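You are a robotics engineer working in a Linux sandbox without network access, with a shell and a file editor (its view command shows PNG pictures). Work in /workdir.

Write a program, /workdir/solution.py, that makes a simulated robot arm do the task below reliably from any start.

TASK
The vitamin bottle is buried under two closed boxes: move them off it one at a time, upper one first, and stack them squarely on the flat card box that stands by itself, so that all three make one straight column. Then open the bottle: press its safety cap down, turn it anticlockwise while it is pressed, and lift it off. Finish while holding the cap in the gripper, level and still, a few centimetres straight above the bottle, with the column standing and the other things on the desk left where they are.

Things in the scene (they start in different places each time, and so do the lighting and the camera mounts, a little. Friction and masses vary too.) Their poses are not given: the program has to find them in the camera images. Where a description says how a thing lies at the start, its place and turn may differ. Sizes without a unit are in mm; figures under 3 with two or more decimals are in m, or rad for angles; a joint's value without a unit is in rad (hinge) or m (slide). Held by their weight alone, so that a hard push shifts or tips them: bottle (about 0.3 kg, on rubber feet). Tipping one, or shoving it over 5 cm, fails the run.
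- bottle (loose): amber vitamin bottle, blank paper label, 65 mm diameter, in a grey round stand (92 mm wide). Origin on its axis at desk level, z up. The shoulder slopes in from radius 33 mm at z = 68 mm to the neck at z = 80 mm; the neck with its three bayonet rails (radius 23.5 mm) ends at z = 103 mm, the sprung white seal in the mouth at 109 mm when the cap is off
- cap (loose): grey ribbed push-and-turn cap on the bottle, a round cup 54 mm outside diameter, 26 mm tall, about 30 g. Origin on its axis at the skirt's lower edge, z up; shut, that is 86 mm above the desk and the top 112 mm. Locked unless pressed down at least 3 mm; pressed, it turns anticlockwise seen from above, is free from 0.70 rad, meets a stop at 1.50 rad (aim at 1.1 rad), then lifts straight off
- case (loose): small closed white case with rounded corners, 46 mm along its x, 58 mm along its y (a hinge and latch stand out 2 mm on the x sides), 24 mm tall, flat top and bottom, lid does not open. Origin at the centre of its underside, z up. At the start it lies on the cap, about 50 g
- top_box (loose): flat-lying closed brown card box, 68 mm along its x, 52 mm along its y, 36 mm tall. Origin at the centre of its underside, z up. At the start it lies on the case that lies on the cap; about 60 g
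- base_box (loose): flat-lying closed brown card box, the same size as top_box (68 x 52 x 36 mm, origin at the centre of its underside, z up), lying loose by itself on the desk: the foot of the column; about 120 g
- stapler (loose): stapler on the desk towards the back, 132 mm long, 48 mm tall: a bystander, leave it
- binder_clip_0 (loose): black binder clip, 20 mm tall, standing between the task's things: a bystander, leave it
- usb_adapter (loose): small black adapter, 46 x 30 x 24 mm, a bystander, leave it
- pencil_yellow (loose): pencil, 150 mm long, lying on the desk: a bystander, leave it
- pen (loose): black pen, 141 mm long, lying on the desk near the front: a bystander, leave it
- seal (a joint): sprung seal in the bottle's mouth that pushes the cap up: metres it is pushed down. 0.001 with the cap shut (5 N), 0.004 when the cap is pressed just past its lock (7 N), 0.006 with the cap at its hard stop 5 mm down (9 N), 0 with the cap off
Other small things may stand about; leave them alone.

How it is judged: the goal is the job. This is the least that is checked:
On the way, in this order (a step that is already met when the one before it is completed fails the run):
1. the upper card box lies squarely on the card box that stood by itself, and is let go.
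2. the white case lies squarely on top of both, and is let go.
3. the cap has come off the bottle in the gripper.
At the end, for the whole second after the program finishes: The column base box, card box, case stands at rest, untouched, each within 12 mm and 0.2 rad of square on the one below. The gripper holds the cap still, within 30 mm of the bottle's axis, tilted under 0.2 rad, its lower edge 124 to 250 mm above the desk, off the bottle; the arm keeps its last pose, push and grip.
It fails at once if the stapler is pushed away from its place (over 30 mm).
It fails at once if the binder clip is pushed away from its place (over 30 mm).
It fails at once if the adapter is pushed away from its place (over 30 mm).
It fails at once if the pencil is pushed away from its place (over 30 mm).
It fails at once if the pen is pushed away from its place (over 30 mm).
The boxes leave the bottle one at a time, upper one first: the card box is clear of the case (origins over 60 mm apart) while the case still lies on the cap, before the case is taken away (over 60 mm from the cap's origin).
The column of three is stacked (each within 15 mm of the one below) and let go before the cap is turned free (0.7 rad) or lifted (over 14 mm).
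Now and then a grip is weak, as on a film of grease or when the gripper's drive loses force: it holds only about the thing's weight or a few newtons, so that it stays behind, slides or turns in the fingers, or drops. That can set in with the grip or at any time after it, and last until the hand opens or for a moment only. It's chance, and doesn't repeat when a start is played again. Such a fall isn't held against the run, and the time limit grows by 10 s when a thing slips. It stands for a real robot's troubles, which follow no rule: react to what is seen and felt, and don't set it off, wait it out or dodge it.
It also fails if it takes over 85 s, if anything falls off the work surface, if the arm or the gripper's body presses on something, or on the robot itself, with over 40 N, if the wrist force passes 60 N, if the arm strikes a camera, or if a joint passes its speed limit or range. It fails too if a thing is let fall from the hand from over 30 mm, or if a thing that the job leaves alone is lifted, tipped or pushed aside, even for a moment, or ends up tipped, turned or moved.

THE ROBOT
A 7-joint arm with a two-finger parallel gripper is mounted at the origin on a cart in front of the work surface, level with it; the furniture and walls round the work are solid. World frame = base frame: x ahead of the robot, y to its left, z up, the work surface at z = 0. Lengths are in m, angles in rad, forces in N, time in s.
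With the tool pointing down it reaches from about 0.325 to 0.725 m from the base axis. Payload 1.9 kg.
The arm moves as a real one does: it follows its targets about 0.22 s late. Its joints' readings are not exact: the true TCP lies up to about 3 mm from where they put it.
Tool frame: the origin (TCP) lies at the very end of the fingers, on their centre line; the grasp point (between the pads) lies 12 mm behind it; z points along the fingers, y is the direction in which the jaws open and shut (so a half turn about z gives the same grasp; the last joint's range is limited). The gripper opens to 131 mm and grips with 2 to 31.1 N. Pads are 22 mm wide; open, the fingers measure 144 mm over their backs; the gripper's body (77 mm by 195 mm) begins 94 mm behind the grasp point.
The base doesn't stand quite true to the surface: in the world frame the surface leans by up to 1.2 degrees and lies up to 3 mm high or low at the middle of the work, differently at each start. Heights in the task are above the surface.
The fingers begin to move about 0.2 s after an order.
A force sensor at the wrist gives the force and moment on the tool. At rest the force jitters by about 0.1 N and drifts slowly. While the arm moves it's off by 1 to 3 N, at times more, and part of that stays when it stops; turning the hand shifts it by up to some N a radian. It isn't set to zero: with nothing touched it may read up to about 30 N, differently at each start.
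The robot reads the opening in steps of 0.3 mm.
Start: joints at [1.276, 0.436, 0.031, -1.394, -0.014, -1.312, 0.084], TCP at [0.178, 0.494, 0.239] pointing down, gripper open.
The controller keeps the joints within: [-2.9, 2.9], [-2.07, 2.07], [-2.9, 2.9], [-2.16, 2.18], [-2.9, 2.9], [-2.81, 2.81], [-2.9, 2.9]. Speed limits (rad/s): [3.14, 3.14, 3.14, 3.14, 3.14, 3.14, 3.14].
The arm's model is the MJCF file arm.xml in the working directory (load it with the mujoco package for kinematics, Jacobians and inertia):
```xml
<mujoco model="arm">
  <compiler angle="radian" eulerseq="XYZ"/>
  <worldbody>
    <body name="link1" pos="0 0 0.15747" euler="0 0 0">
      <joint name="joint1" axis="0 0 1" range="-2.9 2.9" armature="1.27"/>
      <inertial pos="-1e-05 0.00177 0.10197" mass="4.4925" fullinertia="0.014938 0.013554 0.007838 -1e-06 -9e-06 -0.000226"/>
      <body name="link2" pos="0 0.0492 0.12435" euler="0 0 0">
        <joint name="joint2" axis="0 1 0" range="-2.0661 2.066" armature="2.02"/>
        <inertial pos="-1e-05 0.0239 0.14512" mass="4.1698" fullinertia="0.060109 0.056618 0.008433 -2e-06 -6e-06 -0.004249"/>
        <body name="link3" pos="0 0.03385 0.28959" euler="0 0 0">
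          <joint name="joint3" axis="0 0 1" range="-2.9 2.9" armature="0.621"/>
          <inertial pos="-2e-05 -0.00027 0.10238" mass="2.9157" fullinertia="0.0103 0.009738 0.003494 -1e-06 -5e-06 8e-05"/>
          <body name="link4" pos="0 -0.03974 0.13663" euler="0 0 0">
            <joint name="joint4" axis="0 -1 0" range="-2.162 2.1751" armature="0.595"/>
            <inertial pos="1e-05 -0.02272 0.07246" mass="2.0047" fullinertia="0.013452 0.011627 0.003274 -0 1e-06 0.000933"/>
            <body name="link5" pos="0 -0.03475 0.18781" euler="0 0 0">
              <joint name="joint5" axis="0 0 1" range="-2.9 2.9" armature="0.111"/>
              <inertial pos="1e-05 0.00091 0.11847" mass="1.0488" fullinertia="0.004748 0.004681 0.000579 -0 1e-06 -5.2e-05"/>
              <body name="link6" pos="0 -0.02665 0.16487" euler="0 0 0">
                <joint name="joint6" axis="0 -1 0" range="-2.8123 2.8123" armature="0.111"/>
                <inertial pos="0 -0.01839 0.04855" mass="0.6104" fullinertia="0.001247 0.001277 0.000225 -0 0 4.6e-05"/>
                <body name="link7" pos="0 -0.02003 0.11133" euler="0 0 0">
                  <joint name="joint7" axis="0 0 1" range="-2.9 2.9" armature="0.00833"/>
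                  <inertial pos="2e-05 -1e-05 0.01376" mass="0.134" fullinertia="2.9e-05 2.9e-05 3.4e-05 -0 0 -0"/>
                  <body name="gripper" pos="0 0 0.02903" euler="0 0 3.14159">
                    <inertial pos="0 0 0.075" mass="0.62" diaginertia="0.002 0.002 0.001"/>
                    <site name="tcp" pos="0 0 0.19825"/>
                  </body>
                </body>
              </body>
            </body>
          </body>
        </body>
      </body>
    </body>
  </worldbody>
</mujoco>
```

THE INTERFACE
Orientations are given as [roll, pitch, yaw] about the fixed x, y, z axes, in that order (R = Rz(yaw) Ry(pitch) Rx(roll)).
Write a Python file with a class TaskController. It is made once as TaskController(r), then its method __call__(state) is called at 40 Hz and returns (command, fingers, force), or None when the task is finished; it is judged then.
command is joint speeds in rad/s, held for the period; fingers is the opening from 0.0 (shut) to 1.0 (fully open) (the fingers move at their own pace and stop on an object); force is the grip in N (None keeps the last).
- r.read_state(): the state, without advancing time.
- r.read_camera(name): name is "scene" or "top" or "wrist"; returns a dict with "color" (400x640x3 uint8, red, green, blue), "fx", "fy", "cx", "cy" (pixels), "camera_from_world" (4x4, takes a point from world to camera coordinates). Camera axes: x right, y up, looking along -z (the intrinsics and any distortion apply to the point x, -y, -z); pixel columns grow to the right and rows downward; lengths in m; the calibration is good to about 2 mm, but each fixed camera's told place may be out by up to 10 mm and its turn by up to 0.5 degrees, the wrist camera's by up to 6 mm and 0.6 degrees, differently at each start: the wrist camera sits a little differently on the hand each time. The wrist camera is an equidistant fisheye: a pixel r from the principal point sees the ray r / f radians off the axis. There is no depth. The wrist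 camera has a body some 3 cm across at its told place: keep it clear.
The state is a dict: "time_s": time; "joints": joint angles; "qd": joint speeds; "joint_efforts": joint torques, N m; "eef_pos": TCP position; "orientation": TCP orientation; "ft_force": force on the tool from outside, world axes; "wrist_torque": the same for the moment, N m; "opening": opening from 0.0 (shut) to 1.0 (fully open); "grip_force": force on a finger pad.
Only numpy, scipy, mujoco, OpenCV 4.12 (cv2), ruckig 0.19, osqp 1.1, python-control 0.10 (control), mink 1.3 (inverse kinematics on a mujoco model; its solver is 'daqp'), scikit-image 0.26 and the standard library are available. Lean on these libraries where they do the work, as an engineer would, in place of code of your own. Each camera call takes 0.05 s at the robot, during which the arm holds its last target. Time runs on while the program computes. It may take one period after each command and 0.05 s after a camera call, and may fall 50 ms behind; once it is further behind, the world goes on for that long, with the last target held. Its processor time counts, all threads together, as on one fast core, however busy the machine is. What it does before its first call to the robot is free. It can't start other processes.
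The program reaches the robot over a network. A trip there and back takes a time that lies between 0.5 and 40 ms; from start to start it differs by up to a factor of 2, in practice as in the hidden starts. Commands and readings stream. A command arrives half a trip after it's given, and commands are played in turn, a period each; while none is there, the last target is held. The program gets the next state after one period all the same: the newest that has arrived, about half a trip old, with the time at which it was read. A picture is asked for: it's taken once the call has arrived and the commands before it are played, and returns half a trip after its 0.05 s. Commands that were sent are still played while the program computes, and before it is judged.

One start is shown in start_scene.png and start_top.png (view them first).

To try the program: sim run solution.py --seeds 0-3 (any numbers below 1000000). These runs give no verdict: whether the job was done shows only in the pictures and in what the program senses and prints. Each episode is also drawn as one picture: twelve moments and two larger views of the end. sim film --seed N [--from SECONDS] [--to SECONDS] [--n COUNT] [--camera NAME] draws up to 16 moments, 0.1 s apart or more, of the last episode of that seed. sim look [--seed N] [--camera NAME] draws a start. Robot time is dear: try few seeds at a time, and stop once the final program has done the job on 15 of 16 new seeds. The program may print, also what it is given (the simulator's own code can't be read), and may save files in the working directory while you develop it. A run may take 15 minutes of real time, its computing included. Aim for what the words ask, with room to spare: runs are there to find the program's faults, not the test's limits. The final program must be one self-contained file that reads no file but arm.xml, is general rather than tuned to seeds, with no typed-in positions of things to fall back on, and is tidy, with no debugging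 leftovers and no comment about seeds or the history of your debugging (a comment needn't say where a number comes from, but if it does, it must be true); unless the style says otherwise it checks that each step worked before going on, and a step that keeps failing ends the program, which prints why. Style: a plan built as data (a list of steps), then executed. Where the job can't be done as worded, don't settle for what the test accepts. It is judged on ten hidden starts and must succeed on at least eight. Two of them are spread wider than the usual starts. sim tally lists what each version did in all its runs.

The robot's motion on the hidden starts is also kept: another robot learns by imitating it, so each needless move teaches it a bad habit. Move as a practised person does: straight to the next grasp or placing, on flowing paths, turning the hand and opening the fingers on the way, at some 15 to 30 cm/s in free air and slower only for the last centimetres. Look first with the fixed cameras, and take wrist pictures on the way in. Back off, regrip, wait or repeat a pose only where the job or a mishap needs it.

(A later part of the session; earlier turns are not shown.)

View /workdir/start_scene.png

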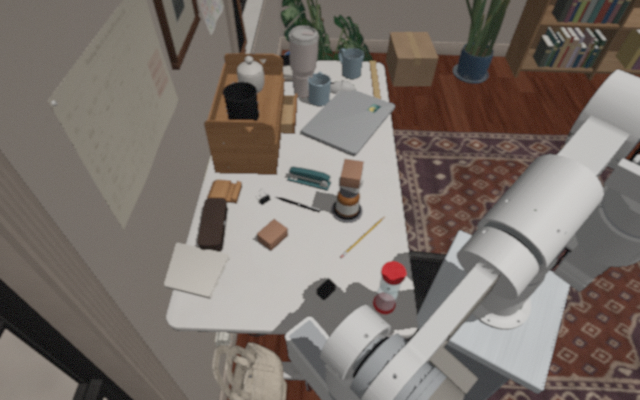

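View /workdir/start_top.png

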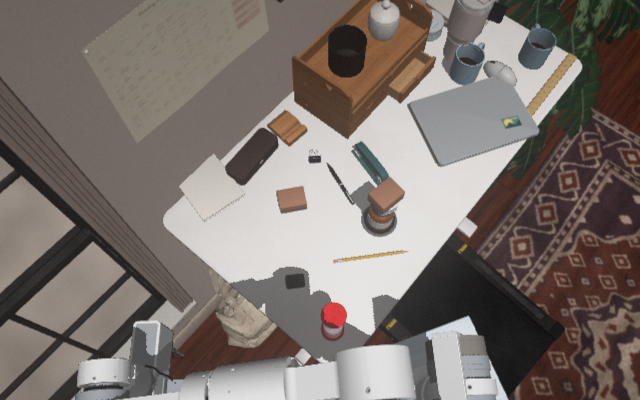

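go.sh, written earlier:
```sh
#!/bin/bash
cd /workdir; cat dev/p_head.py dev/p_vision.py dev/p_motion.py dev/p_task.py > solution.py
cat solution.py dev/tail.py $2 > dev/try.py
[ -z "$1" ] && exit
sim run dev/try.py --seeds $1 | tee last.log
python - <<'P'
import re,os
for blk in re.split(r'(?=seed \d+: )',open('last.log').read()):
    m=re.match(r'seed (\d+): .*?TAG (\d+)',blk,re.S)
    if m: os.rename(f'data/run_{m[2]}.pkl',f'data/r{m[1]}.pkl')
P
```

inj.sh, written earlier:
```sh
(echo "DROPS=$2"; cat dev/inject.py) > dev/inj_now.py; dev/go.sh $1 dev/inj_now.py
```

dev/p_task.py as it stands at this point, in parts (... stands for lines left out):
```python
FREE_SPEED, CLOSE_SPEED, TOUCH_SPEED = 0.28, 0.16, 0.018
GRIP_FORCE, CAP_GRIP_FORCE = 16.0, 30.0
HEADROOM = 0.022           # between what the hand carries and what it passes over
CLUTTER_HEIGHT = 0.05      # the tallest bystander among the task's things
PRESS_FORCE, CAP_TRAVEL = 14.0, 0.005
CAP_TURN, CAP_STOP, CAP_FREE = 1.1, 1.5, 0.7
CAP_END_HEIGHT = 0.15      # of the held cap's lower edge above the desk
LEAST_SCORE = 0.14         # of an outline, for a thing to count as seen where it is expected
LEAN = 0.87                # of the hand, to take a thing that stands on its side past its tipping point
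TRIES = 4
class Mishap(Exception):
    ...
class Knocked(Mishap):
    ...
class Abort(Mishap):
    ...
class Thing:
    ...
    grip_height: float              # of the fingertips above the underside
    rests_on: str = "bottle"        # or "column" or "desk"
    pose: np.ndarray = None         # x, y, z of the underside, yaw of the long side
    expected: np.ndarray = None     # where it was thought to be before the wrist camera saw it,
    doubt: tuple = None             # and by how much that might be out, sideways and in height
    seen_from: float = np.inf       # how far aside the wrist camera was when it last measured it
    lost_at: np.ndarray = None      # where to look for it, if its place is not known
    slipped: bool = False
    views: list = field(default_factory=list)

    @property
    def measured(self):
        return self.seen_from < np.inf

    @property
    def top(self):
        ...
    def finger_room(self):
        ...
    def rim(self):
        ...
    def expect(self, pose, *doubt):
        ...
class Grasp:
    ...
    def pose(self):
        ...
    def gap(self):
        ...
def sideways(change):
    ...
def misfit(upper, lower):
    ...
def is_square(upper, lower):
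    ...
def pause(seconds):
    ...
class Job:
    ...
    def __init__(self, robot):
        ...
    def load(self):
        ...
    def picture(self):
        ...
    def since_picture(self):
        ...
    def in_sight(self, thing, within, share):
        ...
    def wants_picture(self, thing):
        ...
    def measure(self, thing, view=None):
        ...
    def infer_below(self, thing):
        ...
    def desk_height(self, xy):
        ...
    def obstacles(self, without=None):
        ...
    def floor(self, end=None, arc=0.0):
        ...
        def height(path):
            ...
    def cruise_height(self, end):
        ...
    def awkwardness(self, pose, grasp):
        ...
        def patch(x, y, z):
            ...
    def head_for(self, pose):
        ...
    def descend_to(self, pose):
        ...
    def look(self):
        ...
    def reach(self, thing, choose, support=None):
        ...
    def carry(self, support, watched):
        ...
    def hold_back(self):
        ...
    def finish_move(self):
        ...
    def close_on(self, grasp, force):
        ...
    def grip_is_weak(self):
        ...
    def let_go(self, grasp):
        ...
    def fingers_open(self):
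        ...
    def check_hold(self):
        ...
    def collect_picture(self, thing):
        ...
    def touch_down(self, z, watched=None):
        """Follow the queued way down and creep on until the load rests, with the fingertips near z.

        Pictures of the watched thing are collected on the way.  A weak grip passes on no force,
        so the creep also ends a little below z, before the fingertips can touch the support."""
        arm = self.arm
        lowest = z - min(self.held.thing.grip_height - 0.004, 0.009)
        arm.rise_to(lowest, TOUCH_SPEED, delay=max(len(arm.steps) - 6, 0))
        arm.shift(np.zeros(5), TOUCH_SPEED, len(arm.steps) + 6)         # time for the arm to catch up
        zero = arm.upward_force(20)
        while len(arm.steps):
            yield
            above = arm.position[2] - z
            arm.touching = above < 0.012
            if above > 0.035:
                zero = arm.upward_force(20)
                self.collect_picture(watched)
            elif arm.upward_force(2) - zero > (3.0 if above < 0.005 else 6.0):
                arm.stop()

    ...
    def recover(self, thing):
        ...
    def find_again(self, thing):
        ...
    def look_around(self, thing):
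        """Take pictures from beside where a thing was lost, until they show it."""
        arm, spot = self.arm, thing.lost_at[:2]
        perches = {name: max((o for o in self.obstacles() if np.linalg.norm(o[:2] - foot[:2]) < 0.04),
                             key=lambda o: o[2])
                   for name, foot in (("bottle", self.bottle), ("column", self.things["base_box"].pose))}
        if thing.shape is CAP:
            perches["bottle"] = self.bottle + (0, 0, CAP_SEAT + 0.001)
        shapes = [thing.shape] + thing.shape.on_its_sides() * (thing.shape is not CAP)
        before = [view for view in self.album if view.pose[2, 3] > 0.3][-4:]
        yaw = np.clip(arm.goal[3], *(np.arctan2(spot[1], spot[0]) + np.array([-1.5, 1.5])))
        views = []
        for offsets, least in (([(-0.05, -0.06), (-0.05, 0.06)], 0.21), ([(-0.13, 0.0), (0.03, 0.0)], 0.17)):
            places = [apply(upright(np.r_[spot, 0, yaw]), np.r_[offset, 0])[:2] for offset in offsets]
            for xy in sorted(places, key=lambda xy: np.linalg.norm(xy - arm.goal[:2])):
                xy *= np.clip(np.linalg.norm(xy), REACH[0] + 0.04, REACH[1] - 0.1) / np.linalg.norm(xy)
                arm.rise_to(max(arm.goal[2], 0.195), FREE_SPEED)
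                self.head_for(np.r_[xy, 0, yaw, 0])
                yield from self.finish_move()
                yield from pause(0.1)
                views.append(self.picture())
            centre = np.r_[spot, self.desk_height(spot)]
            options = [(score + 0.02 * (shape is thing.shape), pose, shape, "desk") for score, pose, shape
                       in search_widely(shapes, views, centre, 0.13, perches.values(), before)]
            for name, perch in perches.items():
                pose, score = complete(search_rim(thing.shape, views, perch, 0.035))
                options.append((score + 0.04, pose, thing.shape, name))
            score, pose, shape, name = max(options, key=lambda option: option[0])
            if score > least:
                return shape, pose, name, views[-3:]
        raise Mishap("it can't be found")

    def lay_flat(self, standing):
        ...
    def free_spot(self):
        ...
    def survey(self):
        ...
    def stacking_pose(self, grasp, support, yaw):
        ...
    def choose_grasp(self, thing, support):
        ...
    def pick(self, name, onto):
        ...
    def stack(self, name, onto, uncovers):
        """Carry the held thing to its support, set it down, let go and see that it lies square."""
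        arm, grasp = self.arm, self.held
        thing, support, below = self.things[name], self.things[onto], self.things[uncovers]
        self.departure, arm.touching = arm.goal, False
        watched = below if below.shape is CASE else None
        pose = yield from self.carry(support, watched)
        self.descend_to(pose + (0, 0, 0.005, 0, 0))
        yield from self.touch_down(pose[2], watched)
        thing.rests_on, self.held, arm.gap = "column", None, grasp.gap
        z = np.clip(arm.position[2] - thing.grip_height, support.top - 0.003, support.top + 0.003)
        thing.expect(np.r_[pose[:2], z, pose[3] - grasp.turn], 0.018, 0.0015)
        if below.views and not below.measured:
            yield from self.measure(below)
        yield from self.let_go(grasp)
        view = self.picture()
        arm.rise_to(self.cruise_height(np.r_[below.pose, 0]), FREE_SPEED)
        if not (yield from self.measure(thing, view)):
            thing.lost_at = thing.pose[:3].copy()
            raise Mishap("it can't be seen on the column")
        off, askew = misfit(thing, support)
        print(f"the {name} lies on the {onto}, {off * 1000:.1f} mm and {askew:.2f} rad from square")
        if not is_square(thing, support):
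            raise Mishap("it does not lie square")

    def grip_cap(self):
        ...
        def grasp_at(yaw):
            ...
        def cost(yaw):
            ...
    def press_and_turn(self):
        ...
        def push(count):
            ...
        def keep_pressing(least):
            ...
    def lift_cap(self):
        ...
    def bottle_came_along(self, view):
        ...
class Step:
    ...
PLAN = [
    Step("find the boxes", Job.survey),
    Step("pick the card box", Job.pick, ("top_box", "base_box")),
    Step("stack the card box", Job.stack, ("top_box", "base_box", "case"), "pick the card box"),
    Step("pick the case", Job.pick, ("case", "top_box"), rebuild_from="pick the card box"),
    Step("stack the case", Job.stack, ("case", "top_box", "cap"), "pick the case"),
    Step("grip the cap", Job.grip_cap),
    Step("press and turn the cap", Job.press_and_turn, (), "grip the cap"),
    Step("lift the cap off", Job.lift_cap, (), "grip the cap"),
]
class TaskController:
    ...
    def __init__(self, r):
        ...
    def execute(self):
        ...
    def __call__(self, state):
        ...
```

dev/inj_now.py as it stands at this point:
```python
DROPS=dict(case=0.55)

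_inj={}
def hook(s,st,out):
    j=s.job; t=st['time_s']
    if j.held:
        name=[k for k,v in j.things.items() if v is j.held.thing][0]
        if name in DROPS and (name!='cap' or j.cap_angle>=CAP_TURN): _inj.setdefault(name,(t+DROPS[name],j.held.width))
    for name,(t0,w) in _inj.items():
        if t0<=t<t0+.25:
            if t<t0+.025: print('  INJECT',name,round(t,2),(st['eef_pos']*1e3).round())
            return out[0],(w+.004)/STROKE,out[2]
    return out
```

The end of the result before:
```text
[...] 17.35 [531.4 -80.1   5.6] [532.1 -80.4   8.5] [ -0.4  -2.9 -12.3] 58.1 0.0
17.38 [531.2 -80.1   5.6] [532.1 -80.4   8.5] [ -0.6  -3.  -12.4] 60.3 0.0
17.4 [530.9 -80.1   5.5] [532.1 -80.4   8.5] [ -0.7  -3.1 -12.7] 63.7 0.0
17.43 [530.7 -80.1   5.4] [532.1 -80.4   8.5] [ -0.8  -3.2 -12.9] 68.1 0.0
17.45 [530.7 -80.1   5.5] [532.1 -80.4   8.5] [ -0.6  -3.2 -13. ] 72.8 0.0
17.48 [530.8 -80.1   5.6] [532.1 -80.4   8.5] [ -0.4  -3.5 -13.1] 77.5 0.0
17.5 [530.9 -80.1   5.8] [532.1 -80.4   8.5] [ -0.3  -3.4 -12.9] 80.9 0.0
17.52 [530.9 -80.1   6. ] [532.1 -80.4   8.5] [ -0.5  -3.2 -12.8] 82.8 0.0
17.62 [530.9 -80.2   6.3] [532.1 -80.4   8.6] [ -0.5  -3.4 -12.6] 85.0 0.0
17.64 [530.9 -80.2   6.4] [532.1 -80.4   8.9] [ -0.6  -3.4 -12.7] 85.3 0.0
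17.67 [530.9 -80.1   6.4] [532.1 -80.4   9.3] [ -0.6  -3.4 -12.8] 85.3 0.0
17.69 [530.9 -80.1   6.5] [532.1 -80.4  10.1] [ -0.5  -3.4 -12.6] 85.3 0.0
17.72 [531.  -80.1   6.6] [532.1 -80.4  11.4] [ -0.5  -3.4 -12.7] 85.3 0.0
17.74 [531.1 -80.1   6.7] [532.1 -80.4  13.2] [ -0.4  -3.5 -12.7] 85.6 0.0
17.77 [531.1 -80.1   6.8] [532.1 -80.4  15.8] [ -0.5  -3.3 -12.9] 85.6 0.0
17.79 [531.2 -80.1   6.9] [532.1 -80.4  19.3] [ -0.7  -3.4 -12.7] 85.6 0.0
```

```bash
cd /workdir && python - <<'P'
p='dev/p_task.py'; s=open(p).read()
def rep(a,b):
    global s
    assert s.count(a)==1,a
    s=s.replace(a,b)
rep('''            arm.touching = above < 0.012
            if above > 0.035:
                zero = arm.upward_force(20)
                self.collect_picture(watched)
''','''            on_the_way = (above > 0.035 or (arm.steps[:, 2] > 1e-5).any()
                          or sideways(arm.goal - arm.measured_pose) > 0.02)
            arm.touching = above < 0.012 and not on_the_way
            if on_the_way:
                zero = arm.upward_force(20)
                self.collect_picture(watched)
''')
rep("(0.03, 0.0)], 0.17)):","(0.03, 0.0)], 0.155)):")
rep('''        raise Mishap("it can't be found")
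''','''        thing.searched.append(spot)
        route = np.linspace(self.bottle, self.things["base_box"].pose[:3], 5)
        thing.lost_at = max(route, key=lambda place: np.linalg.norm(thing.searched - place[:2], axis=1).min())
        raise Mishap("it can't be found here")
''')
rep('''    slipped: bool = False
''','''    searched: list = field(default_factory=list)    # where it has been looked for in vain
    slipped: bool = False
''')
open(p,'w').write(s)
P
bash dev/inj.sh 2 "dict(case=0.55)"; bash dev/inj.sh 9 "dict(top_box=1.1,cap=0.9)"
```

```text
seed 2: ran (27.43 s, 0.81 s of it while the program computed)
  peaks (forces smoothed over 0.04 s; joint_speed as a share of its limit): {'wrist_N': 16.33, 'joint_speed': 0.53}
  printed:
      2.02 base_box ok=True n=1 score=0.26 agree=0.97 from=0.18 [446.62, 75.43, -0.86, 0.58]
      3.36 top_box ok=True n=1 score=0.28 agree=0.95 from=0.10 [592.38, -131.56, 132.22, 1.73]
      7.21 case ok=True n=2 score=0.23 agree=0.54 from=0.19 [590.4, -131.06, 108.33, 0.15]
      7.61 top_box ok=True n=1 score=0.41 agree=0.85 from=0.07 [447.0, 75.78, 34.27, 0.59]
    the top_box lies on the base_box, 0.5 mm and 0.01 rad from square
      9.43 case ok=True n=3 score=0.34 agree=0.39 from=0.05 [593.15, -130.74, 108.23, 0.15]
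      INJECT case 10.99 [ 591. -128.  135.]
    11.5 s, stack the case: it slipped out of the fingers
        wide h=0.024 -> 0.34 [530.68, -80.35, -2.62, 0.43]
        wide h=0.0455 -> 0.17 [534.43, -87.35, -2.62, 0.46]
        wide h=0.0575 -> 0.14 [535.18, -85.35, -2.62, 0.43]
        wide h=0.0455 -> 0.13 [475.43, -55.6, -2.62, -0.26]
        search h=0.024 r=0.035 n=2 -> -0.01 [593.15, -133.74, 108.23, -0.26]
        search h=0.024 r=0.035 n=2 -> -0.03 [432.0, 107.28, 70.27, 0.65]
      14.18 top_box ok=True n=1 score=0.43 agree=0.97 from=0.18 [449.0, 77.69, 34.14, 0.59]
      15.98 case ok=True n=3 score=0.39 agree=0.44 from=0.05 [532.09, -80.35, -2.63, 0.42]
      19.68 case ok=True n=1 score=0.20 agree=0.31 from=0.08 [455.09, 81.91, 71.81, 0.59]
    the case lies on the top_box, 7.4 mm and 0.00 rad from square
      21.29 cap ok=True n=1 score=0.31 agree=0.89 from=0.06 [592.95, -130.91, 81.96, 0.15]
    the cap is held 149 mm above the desk, 1.4 mm from the bottle's axis
    Done after 26.1 s.
    mount [-1.2  3.3  3. ] True
    TAG 962264
seed 2 drawn, picture: /workdir/pics/film_37_2.png
1 run
seed 9: ran (10.72 s, 0.89 s of it while the program computed)
  peaks (forces smoothed over 0.04 s; joint_speed as a share of its limit): {'wrist_N': 1.29, 'joint_speed': 0.49}
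  printed:
      1.27 top_box ok=True n=1 score=0.28 agree=0.75 from=0.26 [522.97, 216.96, 136.12, 0.11]
      2.27 top_box ok=True n=2 score=0.47 agree=0.99 from=0.04 [527.72, 217.19, 133.11, 0.1]
      2.41 base_box ok=True n=1 score=0.32 agree=0.95 from=0.30 [584.12, -70.75, -1.2, 1.21]
      INJECT top_box 4.33 [552.  99. 175.]
      4.45 base_box ok=True n=2 score=0.48 agree=0.99 from=0.17 [587.02, -71.53, -2.88, 1.22]
    4.9 s, stack the card box: it slipped out of the fingers
        wide h=0.068 -> 0.32 [530.33, -60.43, -2.88, 1.47]
        wide h=0.068 -> 0.22 [593.83, -61.18, -2.88, 1.11]
        wide h=0.052 -> 0.18 [525.83, -71.68, -2.88, 1.47]
        wide h=0.052 -> 0.10 [606.33, -61.18, -2.88, -0.46]
        search h=0.036 r=0.035 n=2 -> -0.00 [527.72, 217.19, 133.11, -1.44]
        search h=0.036 r=0.035 n=2 -> -0.02 [591.52, -68.53, 33.12, 1.11]
    it has fallen on its side
    Traceback (most recent call last):
      File "/workdir/dev/try.py", line 1420, in __call__
        try: out=super().__call__(st)
                 ~~~~~~~~~~~~~~~~^^^^
      File "/workdir/dev/try.py", line 1378, in __call__
        next(self.run)
        ~~~~^^^^^^^^^^
      File "/workdir/dev/try.py", line 1361, in execute
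        for _ in step.action(self.job, *step.arguments):
                 ~~~~~~~~~~~^^^^^^^^^^^^^^^^^^^^^^^^^^^
      File "/workdir/dev/try.py", line 1184, in pick
        yield from self.recover(thing)
      File "/workdir/dev/try.py", line 1044, in recover
        yield from self.find_again(thing)
      File "/workdir/dev/try.py", line 1059, in find_again
        thing.lost_at = yield from self.lay_flat(found)
                        ^^^^^^^^^^^^^^^^^^^^^^^^^^^^^^^
      File "/workdir/dev/try.py", line 1103, in lay_flat
        yield from self.reach(standing, lambda: grasp)
      File "/workdir/dev/try.py", line 877, in reach
        found = shown and (yield from self.measure(thing, view))
                           ^^^^^^^^^^^^^^^^^^^^^^^^^^^^^^^^^^^^
      File "/workdir/dev/try.py", line 1387, in measure
        name=[k for k,v in self.things.items() if v is thing][0]; t=self.arm.state['time_s']
             ~~~~~~~~~~~~~~~~~~~~~~~~~~~~~~~~~~~~~~~~~~~~~~~~^^^
    IndexError: list index out of range
    mount [-2.6  0.2 -0.5] True
    TAG 311658
seed 9 drawn, picture: /workdir/pics/film_38_9.png
1 run
```

```bash
cd /workdir && sed -i 's/if v is thing\]\[0\]; t=/if v is thing]+["standing"]; name=name[0]; t=/' dev/tail.py && cat dev/show.py | head -40; python dev/show.py 2
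```

View /workdir/m.png

View /workdir/pics/film_38_9.png

```text
exec(open('solution.py').read())
import pickle,sys,os; MAXI=int(os.environ.get("N",22))
import matplotlib; matplotlib.use('Agg'); import matplotlib.pyplot as P
log,pics,meas,told,mount=pickle.load(open(f'data/r{sys.argv[1]}.pkl','rb'))
w=WristCamera(told); w.mount=mount; ims=[]
for i,p in enumerate(pics):
    if i<3 or i>MAXI: continue
    v=View(p,w if p['name']=='wrist' else None,p['state']['opening']*STROKE,p['load']); o=p['color'][...,::-1].copy()
    for k,name,l,wd,h,c,pose in meas:
        if k==i:
            for uv in v.project(apply(upright(pose),Shape(l,wd,h,c,None,None).outline[0]+(0,0,h))): cv2.circle(o,tuple(np.rint(uv).astype(int)),0,(0,255,0),-1)
    o=o[:340,70:570].copy(); cv2.putText(o,f"{i} {p['tag']}",(5,20),0,.7,(0,255,0),2); ims.append(o)
while len(ims)%4: ims.append(0*ims[0])
cv2.imwrite('m.png',np.vstack([np.hstack(ims[k:k+4]) for k in range(0,len(ims),4)]))
g=lambda k:np.array([l[k] for l in log]); t=g('time_s'); e=g('eef_pos')
fig,a=P.subplots(7,1,figsize=(18,15),sharex=True)
a[0].plot(t,e[:,2]*1e3,t,g('pose')[:,2]*1e3); v=np.gradient(e,t,axis=0); a[1].plot(t,np.linalg.norm(v,axis=1),t,v[:,2]); a[2].plot(t,np.unwrap(g('orientation')[:,2]))
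a[3].plot(t,g('ft_force')-g('ft_force')[0]); a[4].plot(t,g('wrist_torque')-g('wrist_torque')[0]); a[5].plot(t,g('opening')*131,t,g('grip_force')); a[6].plot(t,g('cpu')*1e3)
for x in a: x.grid()
if len(sys.argv)>2:
    lo,hi=map(float,sys.argv[2:4]); a[0].set_xlim(lo,hi); z=e[(t>lo)&(t<hi),2]*1e3; a[0].set_ylim(z.min()-5,z.min()+30)
P.tight_layout(); P.savefig('m2.png',dpi=90)
```

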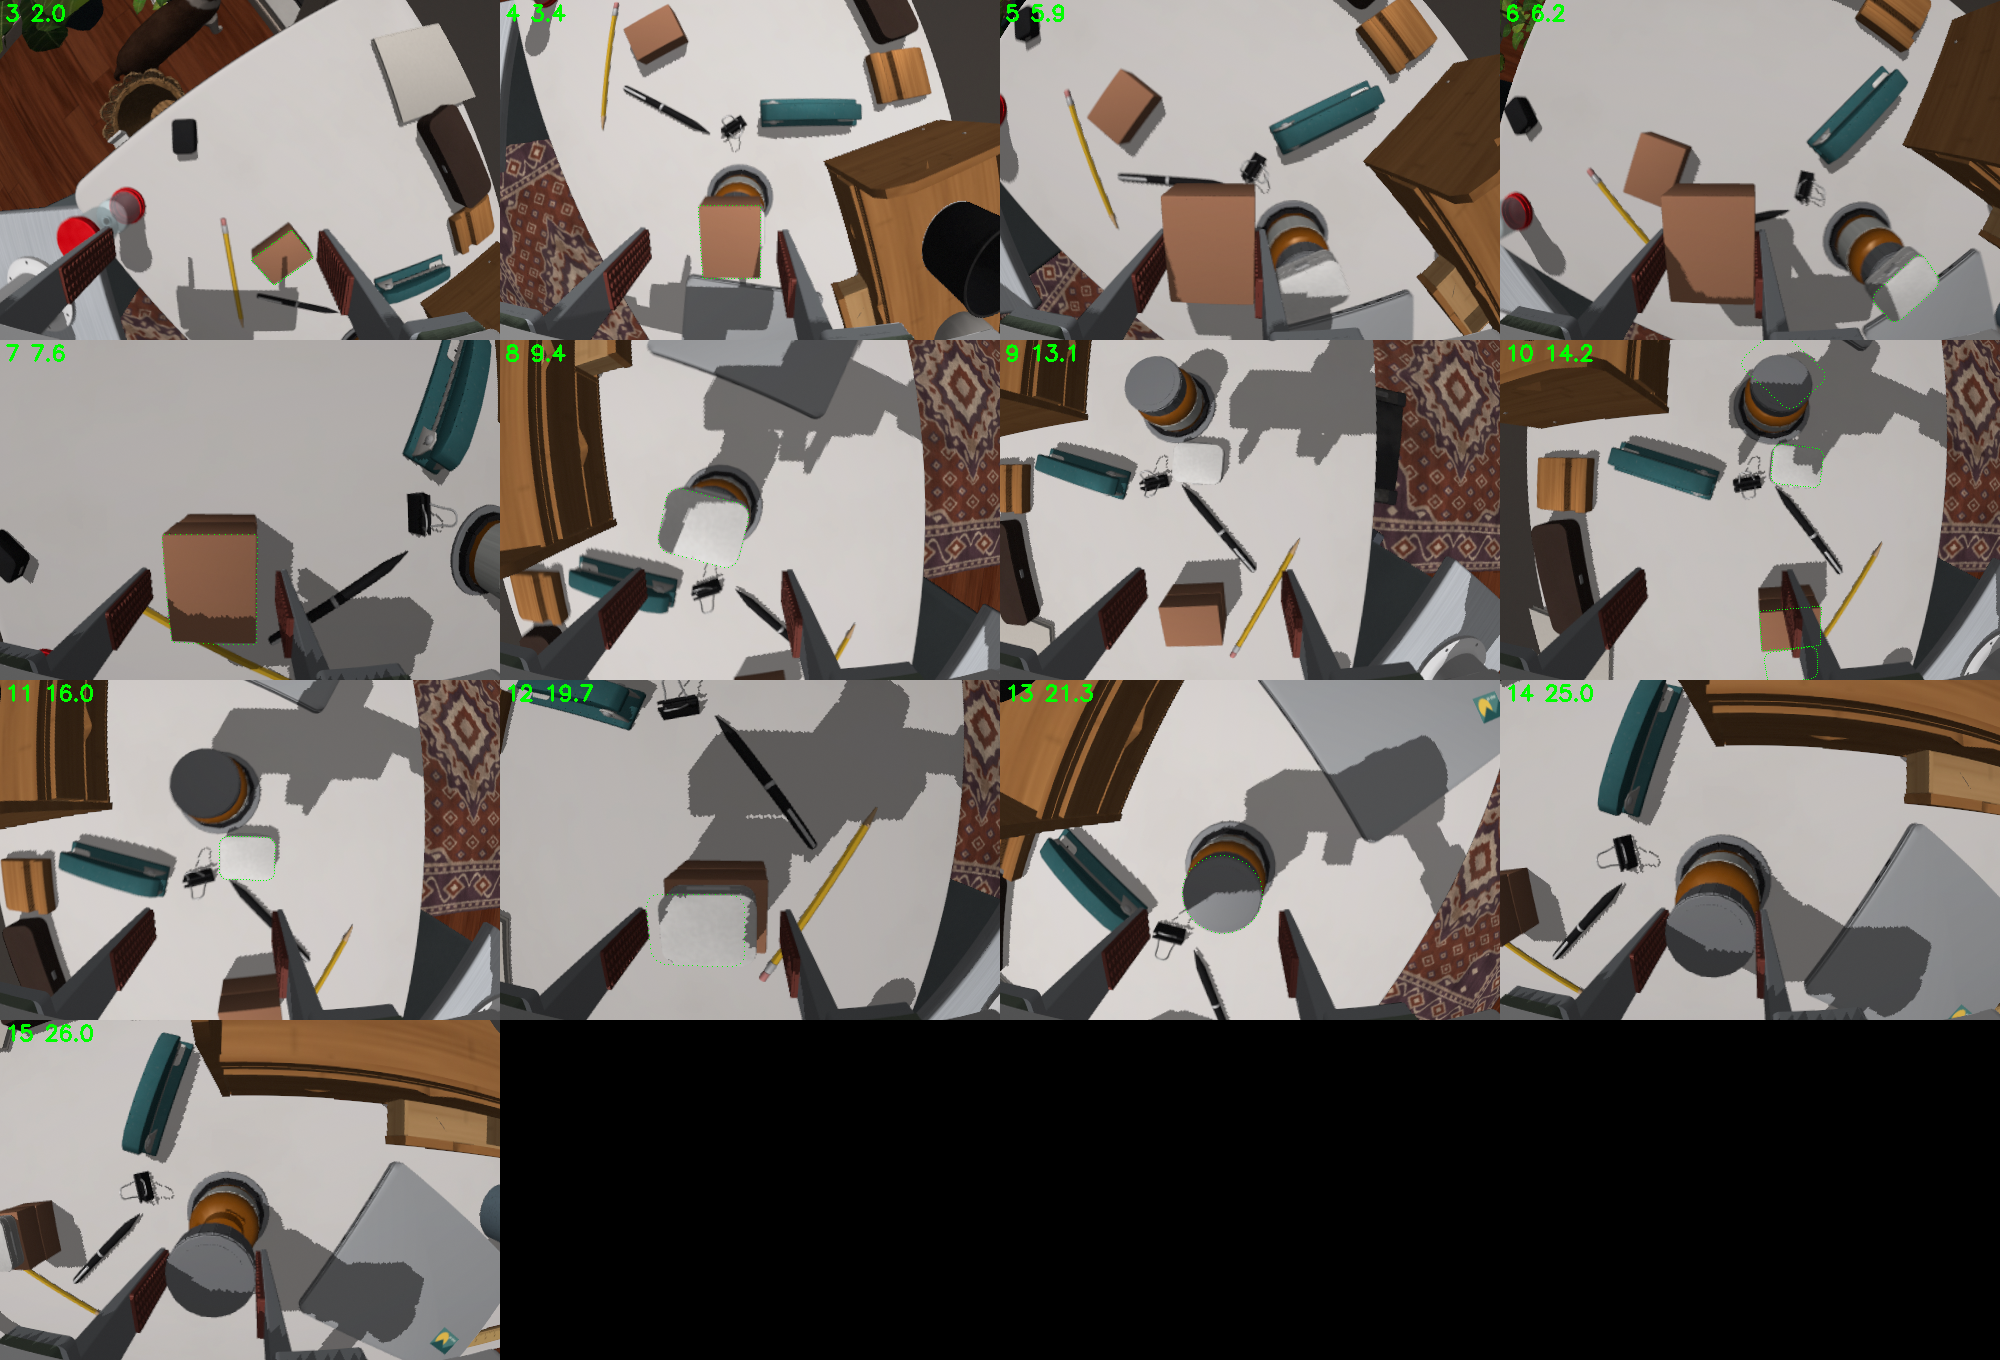

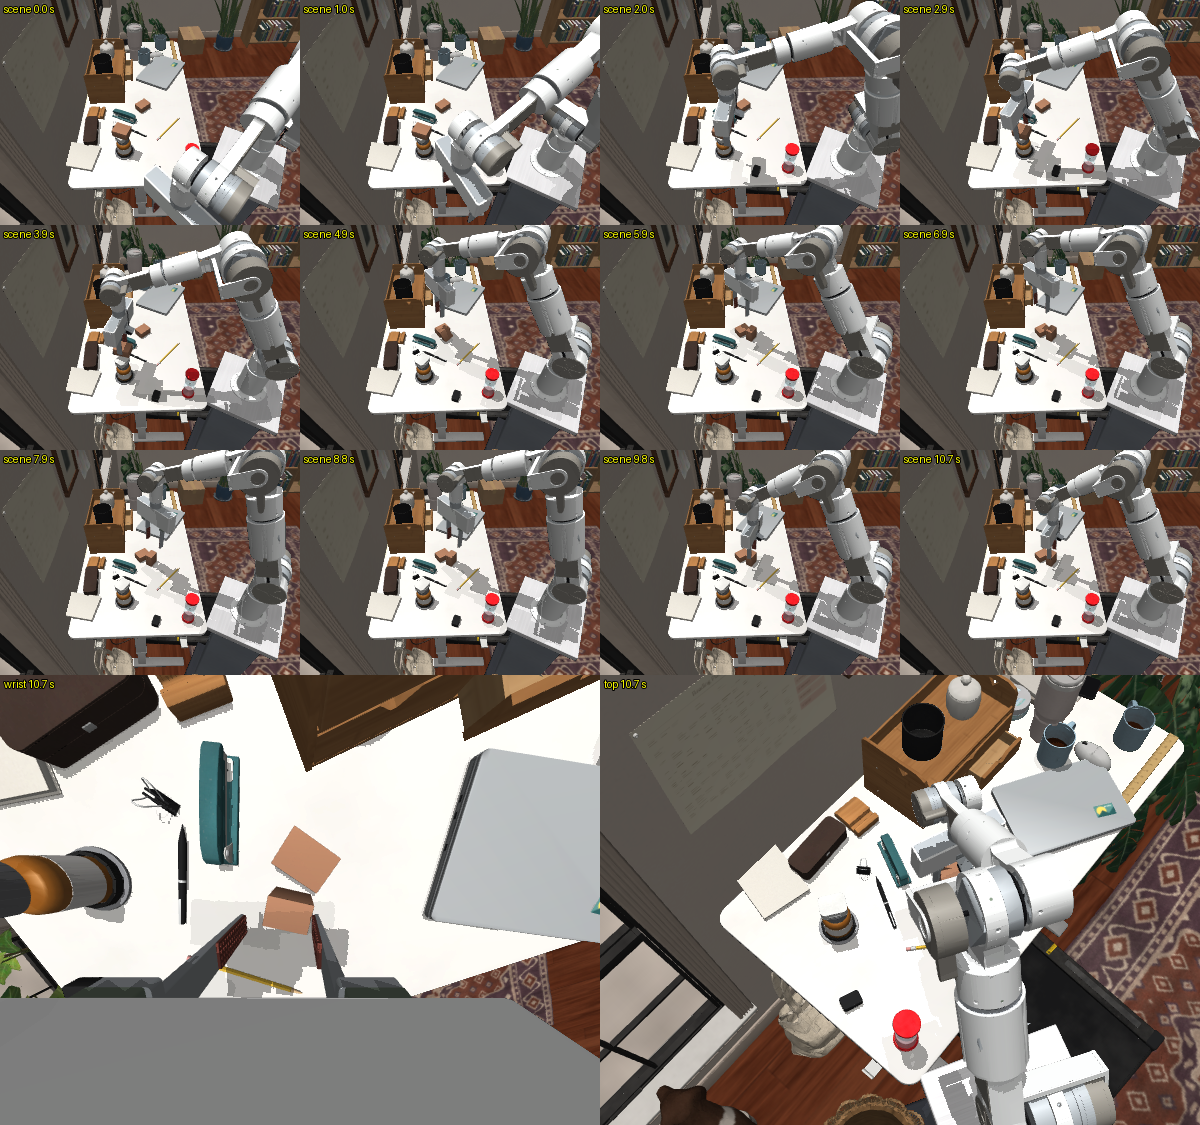

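```bash
cd /workdir && python - <<'P'
p='dev/p_task.py'; s=open(p).read()
def rep(a,b):
    global s
    assert s.count(a)==1,a
    s=s.replace(a,b)
rep('''        if not (yield from self.measure(thing, view)):
            thing.lost_at = thing.pose[:3].copy()
''','''        if not ((yield from self.measure(thing, view)) and is_square(thing, support)):
            yield from self.finish_move()       # the fingers' shadows can mislead: look again from higher up
            yield from self.measure(thing, self.picture())
        if not thing.measured:
            thing.lost_at = thing.pose[:3].copy()
''')
open(p,'w').write(s)
P
bash dev/inj.sh 9 "dict(top_box=1.1,cap=0.9)"
```

```text
seed 9: stopped at 10.50 s: the program stopped with an error, or used up its computing time (10.5 s, 1.14 s of it while the program computed)
  peaks (forces smoothed over 0.04 s; joint_speed as a share of its limit): {'wrist_N': 1.29, 'joint_speed': 0.49}
  printed:
    Traceback (most recent call last):
      File "/workdir/dev/try.py", line 1426, in __call__
        if out is not None: out=hook(s,st,out)
                                ~~~~^^^^^^^^^^
      File "/workdir/dev/try.py", line 1438, in hook
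        name=[k for k,v in j.things.items() if v is j.held.thing][0]
             ~~~~~~~~~~~~~~~~~~~~~~~~~~~~~~~~~~~~~~~~~~~~~~~~~~~~^^^
    IndexError: list index out of range
      1.27 top_box ok=True n=1 score=0.28 agree=0.75 from=0.26 [522.97, 216.96, 136.12, 0.11]
      2.27 top_box ok=True n=2 score=0.47 agree=0.99 from=0.04 [527.72, 217.19, 133.11, 0.1]
      2.41 base_box ok=True n=1 score=0.32 agree=0.95 from=0.30 [584.12, -70.75, -1.2, 1.21]
      INJECT top_box 4.33 [552.  99. 175.]
      4.45 base_box ok=True n=2 score=0.48 agree=0.99 from=0.17 [587.02, -71.53, -2.88, 1.22]
    4.9 s, stack the card box: it slipped out of the fingers
        wide h=0.068 -> 0.32 [530.33, -60.43, -2.88, 1.47]
        wide h=0.068 -> 0.22 [593.83, -61.18, -2.88, 1.11]
        wide h=0.052 -> 0.18 [525.83, -71.68, -2.88, 1.47]
        wide h=0.052 -> 0.10 [606.33, -61.18, -2.88, -0.46]
        search h=0.036 r=0.035 n=2 -> -0.00 [527.72, 217.19, 133.11, -1.44]
        search h=0.036 r=0.035 n=2 -> -0.02 [591.52, -68.53, 33.12, 1.11]
    it has fallen on its side
      9.60 standing ok=True n=3 score=0.38 agree=0.96 from=0.06 [530.03, -62.29, -3.39, 1.47]
seed 9 drawn, picture: /workdir/pics/film_39_9.png
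1 run
```

```bash
cd /workdir && sed -i 's/if v is j.held.thing\]\[0\]/if v is j.held.thing]+["standing"]; name=name[0]/' dev/inject.py && bash dev/inj.sh 9 "dict(top_box=1.1,cap=0.9)"
```

```text
seed 9: ran (24.87 s)
  peaks (forces smoothed over 0.04 s; joint_speed as a share of its limit): {'wrist_N': 16.63, 'joint_speed': 0.55}
  printed:
      1.27 top_box ok=True n=1 score=0.28 agree=0.75 from=0.26 [522.97, 216.96, 136.12, 0.11]
      2.27 top_box ok=True n=2 score=0.47 agree=0.99 from=0.04 [527.72, 217.19, 133.11, 0.1]
      2.41 base_box ok=True n=1 score=0.32 agree=0.95 from=0.30 [584.12, -70.75, -1.2, 1.21]
    3.4 s, stack the card box: the grip went weak at lift-off
      3.78 top_box ok=True n=1 score=0.47 agree=0.92 from=0.07 [526.38, 216.71, 132.26, 0.1]
      4.00 base_box ok=True n=2 score=0.42 agree=0.97 from=0.27 [583.77, -71.77, -2.41, 1.21]
      INJECT top_box 4.33 [527. 217. 150.]
      6.14 base_box ok=True n=3 score=0.48 agree=1.00 from=0.17 [586.91, -71.9, -3.62, 1.22]
      7.58 case ok=True n=2 score=0.24 agree=0.42 from=0.16 [526.83, 218.68, 108.21, 1.47]
      7.98 top_box ok=True n=1 score=0.46 agree=1.00 from=0.07 [588.22, -73.38, 32.97, 1.22]
    the top_box lies on the base_box, 2.0 mm and 0.00 rad from square
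      9.66 case ok=True n=3 score=0.27 agree=0.51 from=0.09 [525.81, 220.13, 108.23, 1.41]
      13.62 case ok=True n=1 score=0.36 agree=0.56 from=0.07 [589.46, -74.39, 67.93, 1.23]
    the case lies on the top_box, 1.6 mm and 0.01 rad from square
      15.39 cap ok=True n=1 score=0.29 agree=0.93 from=0.08 [527.12, 216.41, 82.09, 1.41]
      INJECT cap 19.2 [527. 217. 110.]
    19.8 s, lift the cap off: it slipped out of the fingers
      20.40 cap ok=True n=1 score=0.22 agree=0.71 from=0.07 [526.56, 217.29, 82.24, 1.41]
    the cap is held 147 mm above the desk, 1.0 mm from the bottle's axis
    Done after 23.6 s.
    mount [-2.6  0.2 -0.5] True
    TAG 311658
seed 9 drawn, picture: /workdir/pics/film_40_9.png
1 run
```

```bash
cd /workdir && bash dev/inj.sh 9 "dict(top_box=1.1)"
```

```text
seed 9: ran (37.28 s, 1.97 s of it while the program computed)
  peaks (forces smoothed over 0.04 s; joint_speed as a share of its limit): {'wrist_N': 16.36, 'joint_speed': 0.62}
  printed:
      1.27 top_box ok=True n=1 score=0.28 agree=0.75 from=0.26 [522.97, 216.96, 136.12, 0.11]
      2.27 top_box ok=True n=2 score=0.47 agree=0.99 from=0.04 [527.72, 217.19, 133.11, 0.1]
      2.41 base_box ok=True n=1 score=0.32 agree=0.95 from=0.30 [584.12, -70.75, -1.2, 1.21]
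      INJECT top_box 4.33 [552.  99. 175.]
      4.45 base_box ok=True n=2 score=0.48 agree=0.99 from=0.17 [587.02, -71.53, -2.88, 1.22]
    4.9 s, stack the card box: it slipped out of the fingers
        wide h=0.068 -> 0.32 [530.33, -60.43, -2.88, 1.47]
        wide h=0.068 -> 0.22 [593.83, -61.18, -2.88, 1.11]
        wide h=0.052 -> 0.18 [525.83, -71.68, -2.88, 1.47]
        wide h=0.052 -> 0.10 [606.33, -61.18, -2.88, -0.46]
        search h=0.036 r=0.035 n=2 -> -0.00 [527.72, 217.19, 133.11, -1.44]
        search h=0.036 r=0.035 n=2 -> -0.02 [591.52, -68.53, 33.12, 1.11]
    it has fallen on its side
      9.46 standing ok=True n=3 score=0.38 agree=0.96 from=0.06 [530.02, -62.3, -3.43, 1.47]
        wide h=0.036 -> 0.54 [489.67, -178.68, -2.88, 1.18]
        wide h=0.068 -> 0.27 [490.42, -182.93, -2.88, 1.21]
        wide h=0.052 -> 0.23 [484.92, -176.93, -2.88, 1.18]
        wide h=0.052 -> 0.13 [593.92, -96.18, -2.88, -0.49]
        search h=0.036 r=0.035 n=2 -> -0.00 [527.72, 217.19, 133.11, -1.51]
        search h=0.036 r=0.035 n=2 -> 0.02 [590.02, -80.53, 33.12, 1.18]
      20.11 top_box ok=True n=3 score=0.46 agree=0.92 from=0.07 [488.38, -178.03, -2.52, 1.2]
      20.25 base_box ok=True n=1 score=0.41 agree=1.00 from=0.09 [593.99, -73.62, -2.91, 1.09]
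      23.25 case ok=True n=2 score=0.23 agree=0.41 from=0.16 [527.2, 218.25, 109.06, 1.47]
      23.70 top_box ok=True n=1 score=0.50 agree=0.99 from=0.07 [593.96, -75.82, 31.92, 1.1]
    the top_box lies on the base_box, 2.2 mm and 0.01 rad from square
      25.37 case ok=True n=3 score=0.27 agree=0.53 from=0.09 [526.02, 220.04, 109.09, 1.41]
      29.32 case ok=True n=1 score=0.37 agree=0.53 from=0.07 [595.89, -76.98, 68.69, 1.11]
    the case lies on the top_box, 2.2 mm and 0.01 rad from square
      31.11 cap ok=True n=1 score=0.30 agree=0.91 from=0.08 [527.28, 216.14, 82.8, 1.41]
    the cap is held 149 mm above the desk, 0.1 mm from the bottle's axis
    Done after 36.0 s.
    mount [-2.6  0.2 -0.5] True
    TAG 311658
seed 9 drawn, picture: /workdir/pics/film_41_9.png
1 run
```

View /workdir/pics/film_41_9.png

```bash
cd /workdir && sim tally | tail -8
```

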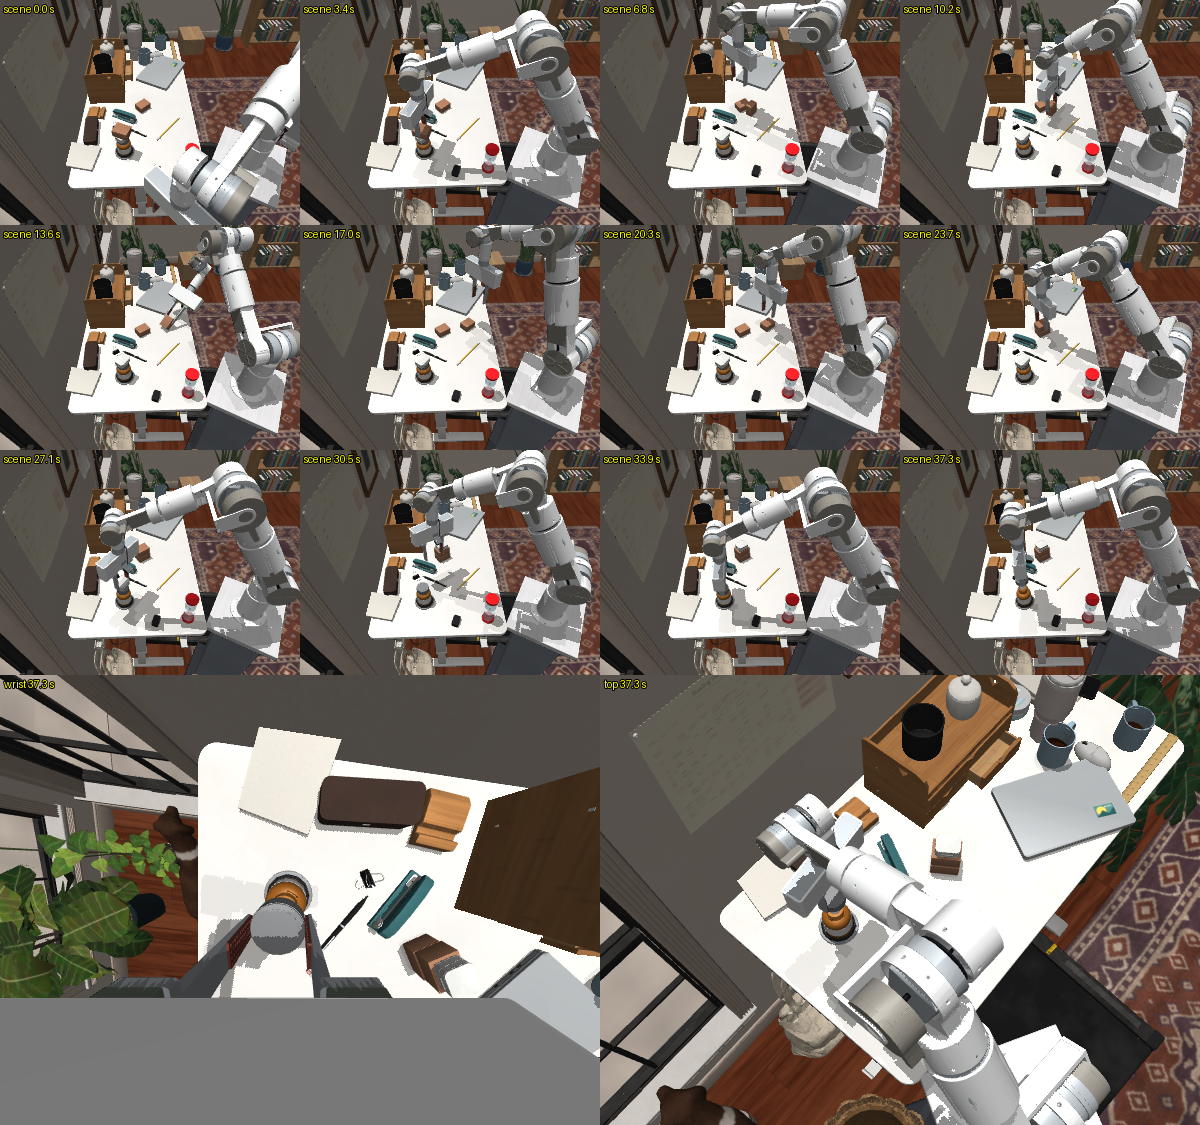

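```text
version 13, dev/try.py: 1 runs, on seeds 5; peak wrist force 15 N, highest fall 108 mm, largest shift of a thing to be left alone 13 mm
version 14, dev/try.py: 1 runs, on seeds 2; peak wrist force 13 N, highest fall 87 mm, largest shift of a thing to be left alone 1 mm
version 15, dev/try.py: 1 runs, on seeds 2; peak wrist force 16 N, highest fall 87 mm, largest shift of a thing to be left alone 5 mm
version 16, dev/try.py: 1 runs, on seeds 9; peak wrist force 1 N, highest fall 96 mm, largest shift of a thing to be left alone 0 mm
version 17, dev/try.py: 1 runs, on seeds 9; peak wrist force 1 N, highest fall 96 mm, largest shift of a thing to be left alone 0 mm
version 18, dev/try.py: 1 runs, on seeds 9; peak wrist force 17 N, highest fall 14 mm, largest shift of a thing to be left alone 0 mm
version 19, dev/try.py: 1 runs, on seeds 9; peak wrist force 16 N, highest fall 96 mm, largest shift of a thing to be left alone 0 mm
The program as it stands hasn't run.
```

```bash
cd /workdir && dev/go.sh && md5sum solution.py && sim run solution.py --seeds 100-103
```

```text
5135fd2f0f9a813eba6ce1b8a18a9a49  solution.py
seed 100: ran (20.95 s)
  peaks (forces smoothed over 0.04 s; joint_speed as a share of its limit): {'wrist_N': 17.36, 'joint_speed': 0.5}
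  printed:
    the top_box lies on the base_box, 2.1 mm and 0.00 rad from square
    the case lies on the top_box, 1.7 mm and 0.00 rad from square
    the cap is held 151 mm above the desk, 0.4 mm from the bottle's axis
    Done after 19.6 s.
seed 101: ran (19.32 s)
  peaks (forces smoothed over 0.04 s; joint_speed as a share of its limit): {'wrist_N': 17.75, 'joint_speed': 0.5}
  printed:
    the top_box lies on the base_box, 1.9 mm and 0.00 rad from square
    the case lies on the top_box, 2.6 mm and 0.00 rad from square
    the cap is held 149 mm above the desk, 0.4 mm from the bottle's axis
    Done after 18.0 s.
seed 102: ran (19.17 s)
  peaks (forces smoothed over 0.04 s; joint_speed as a share of its limit): {'wrist_N': 13.87, 'joint_speed': 0.59}
  printed:
    the top_box lies on the base_box, 1.4 mm and 0.00 rad from square
    the case lies on the top_box, 0.6 mm and 0.01 rad from square
    the cap is held 149 mm above the desk, 0.5 mm from the bottle's axis
    Done after 17.9 s.
seed 103: ran (21.94 s)
  peaks (forces smoothed over 0.04 s; joint_speed as a share of its limit): {'wrist_N': 17.45, 'joint_speed': 0.5}
  printed:
    the top_box lies on the base_box, 0.8 mm and 0.00 rad from square
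    the case lies on the top_box, 2.1 mm and 0.00 rad from square
    15.3 s, press and turn the cap: the grip gave way with the cap turned 0.00 rad
    the cap is held 149 mm above the desk, 0.2 mm from the bottle's axis
    Done after 20.6 s.
seed 100 drawn, picture: /workdir/pics/film_45_100.png
seed 101 drawn, picture: /workdir/pics/film_45_101.png
seed 102 drawn, picture: /workdir/pics/film_45_102.png
seed 103 drawn, picture: /workdir/pics/film_45_103.png
4 run
```

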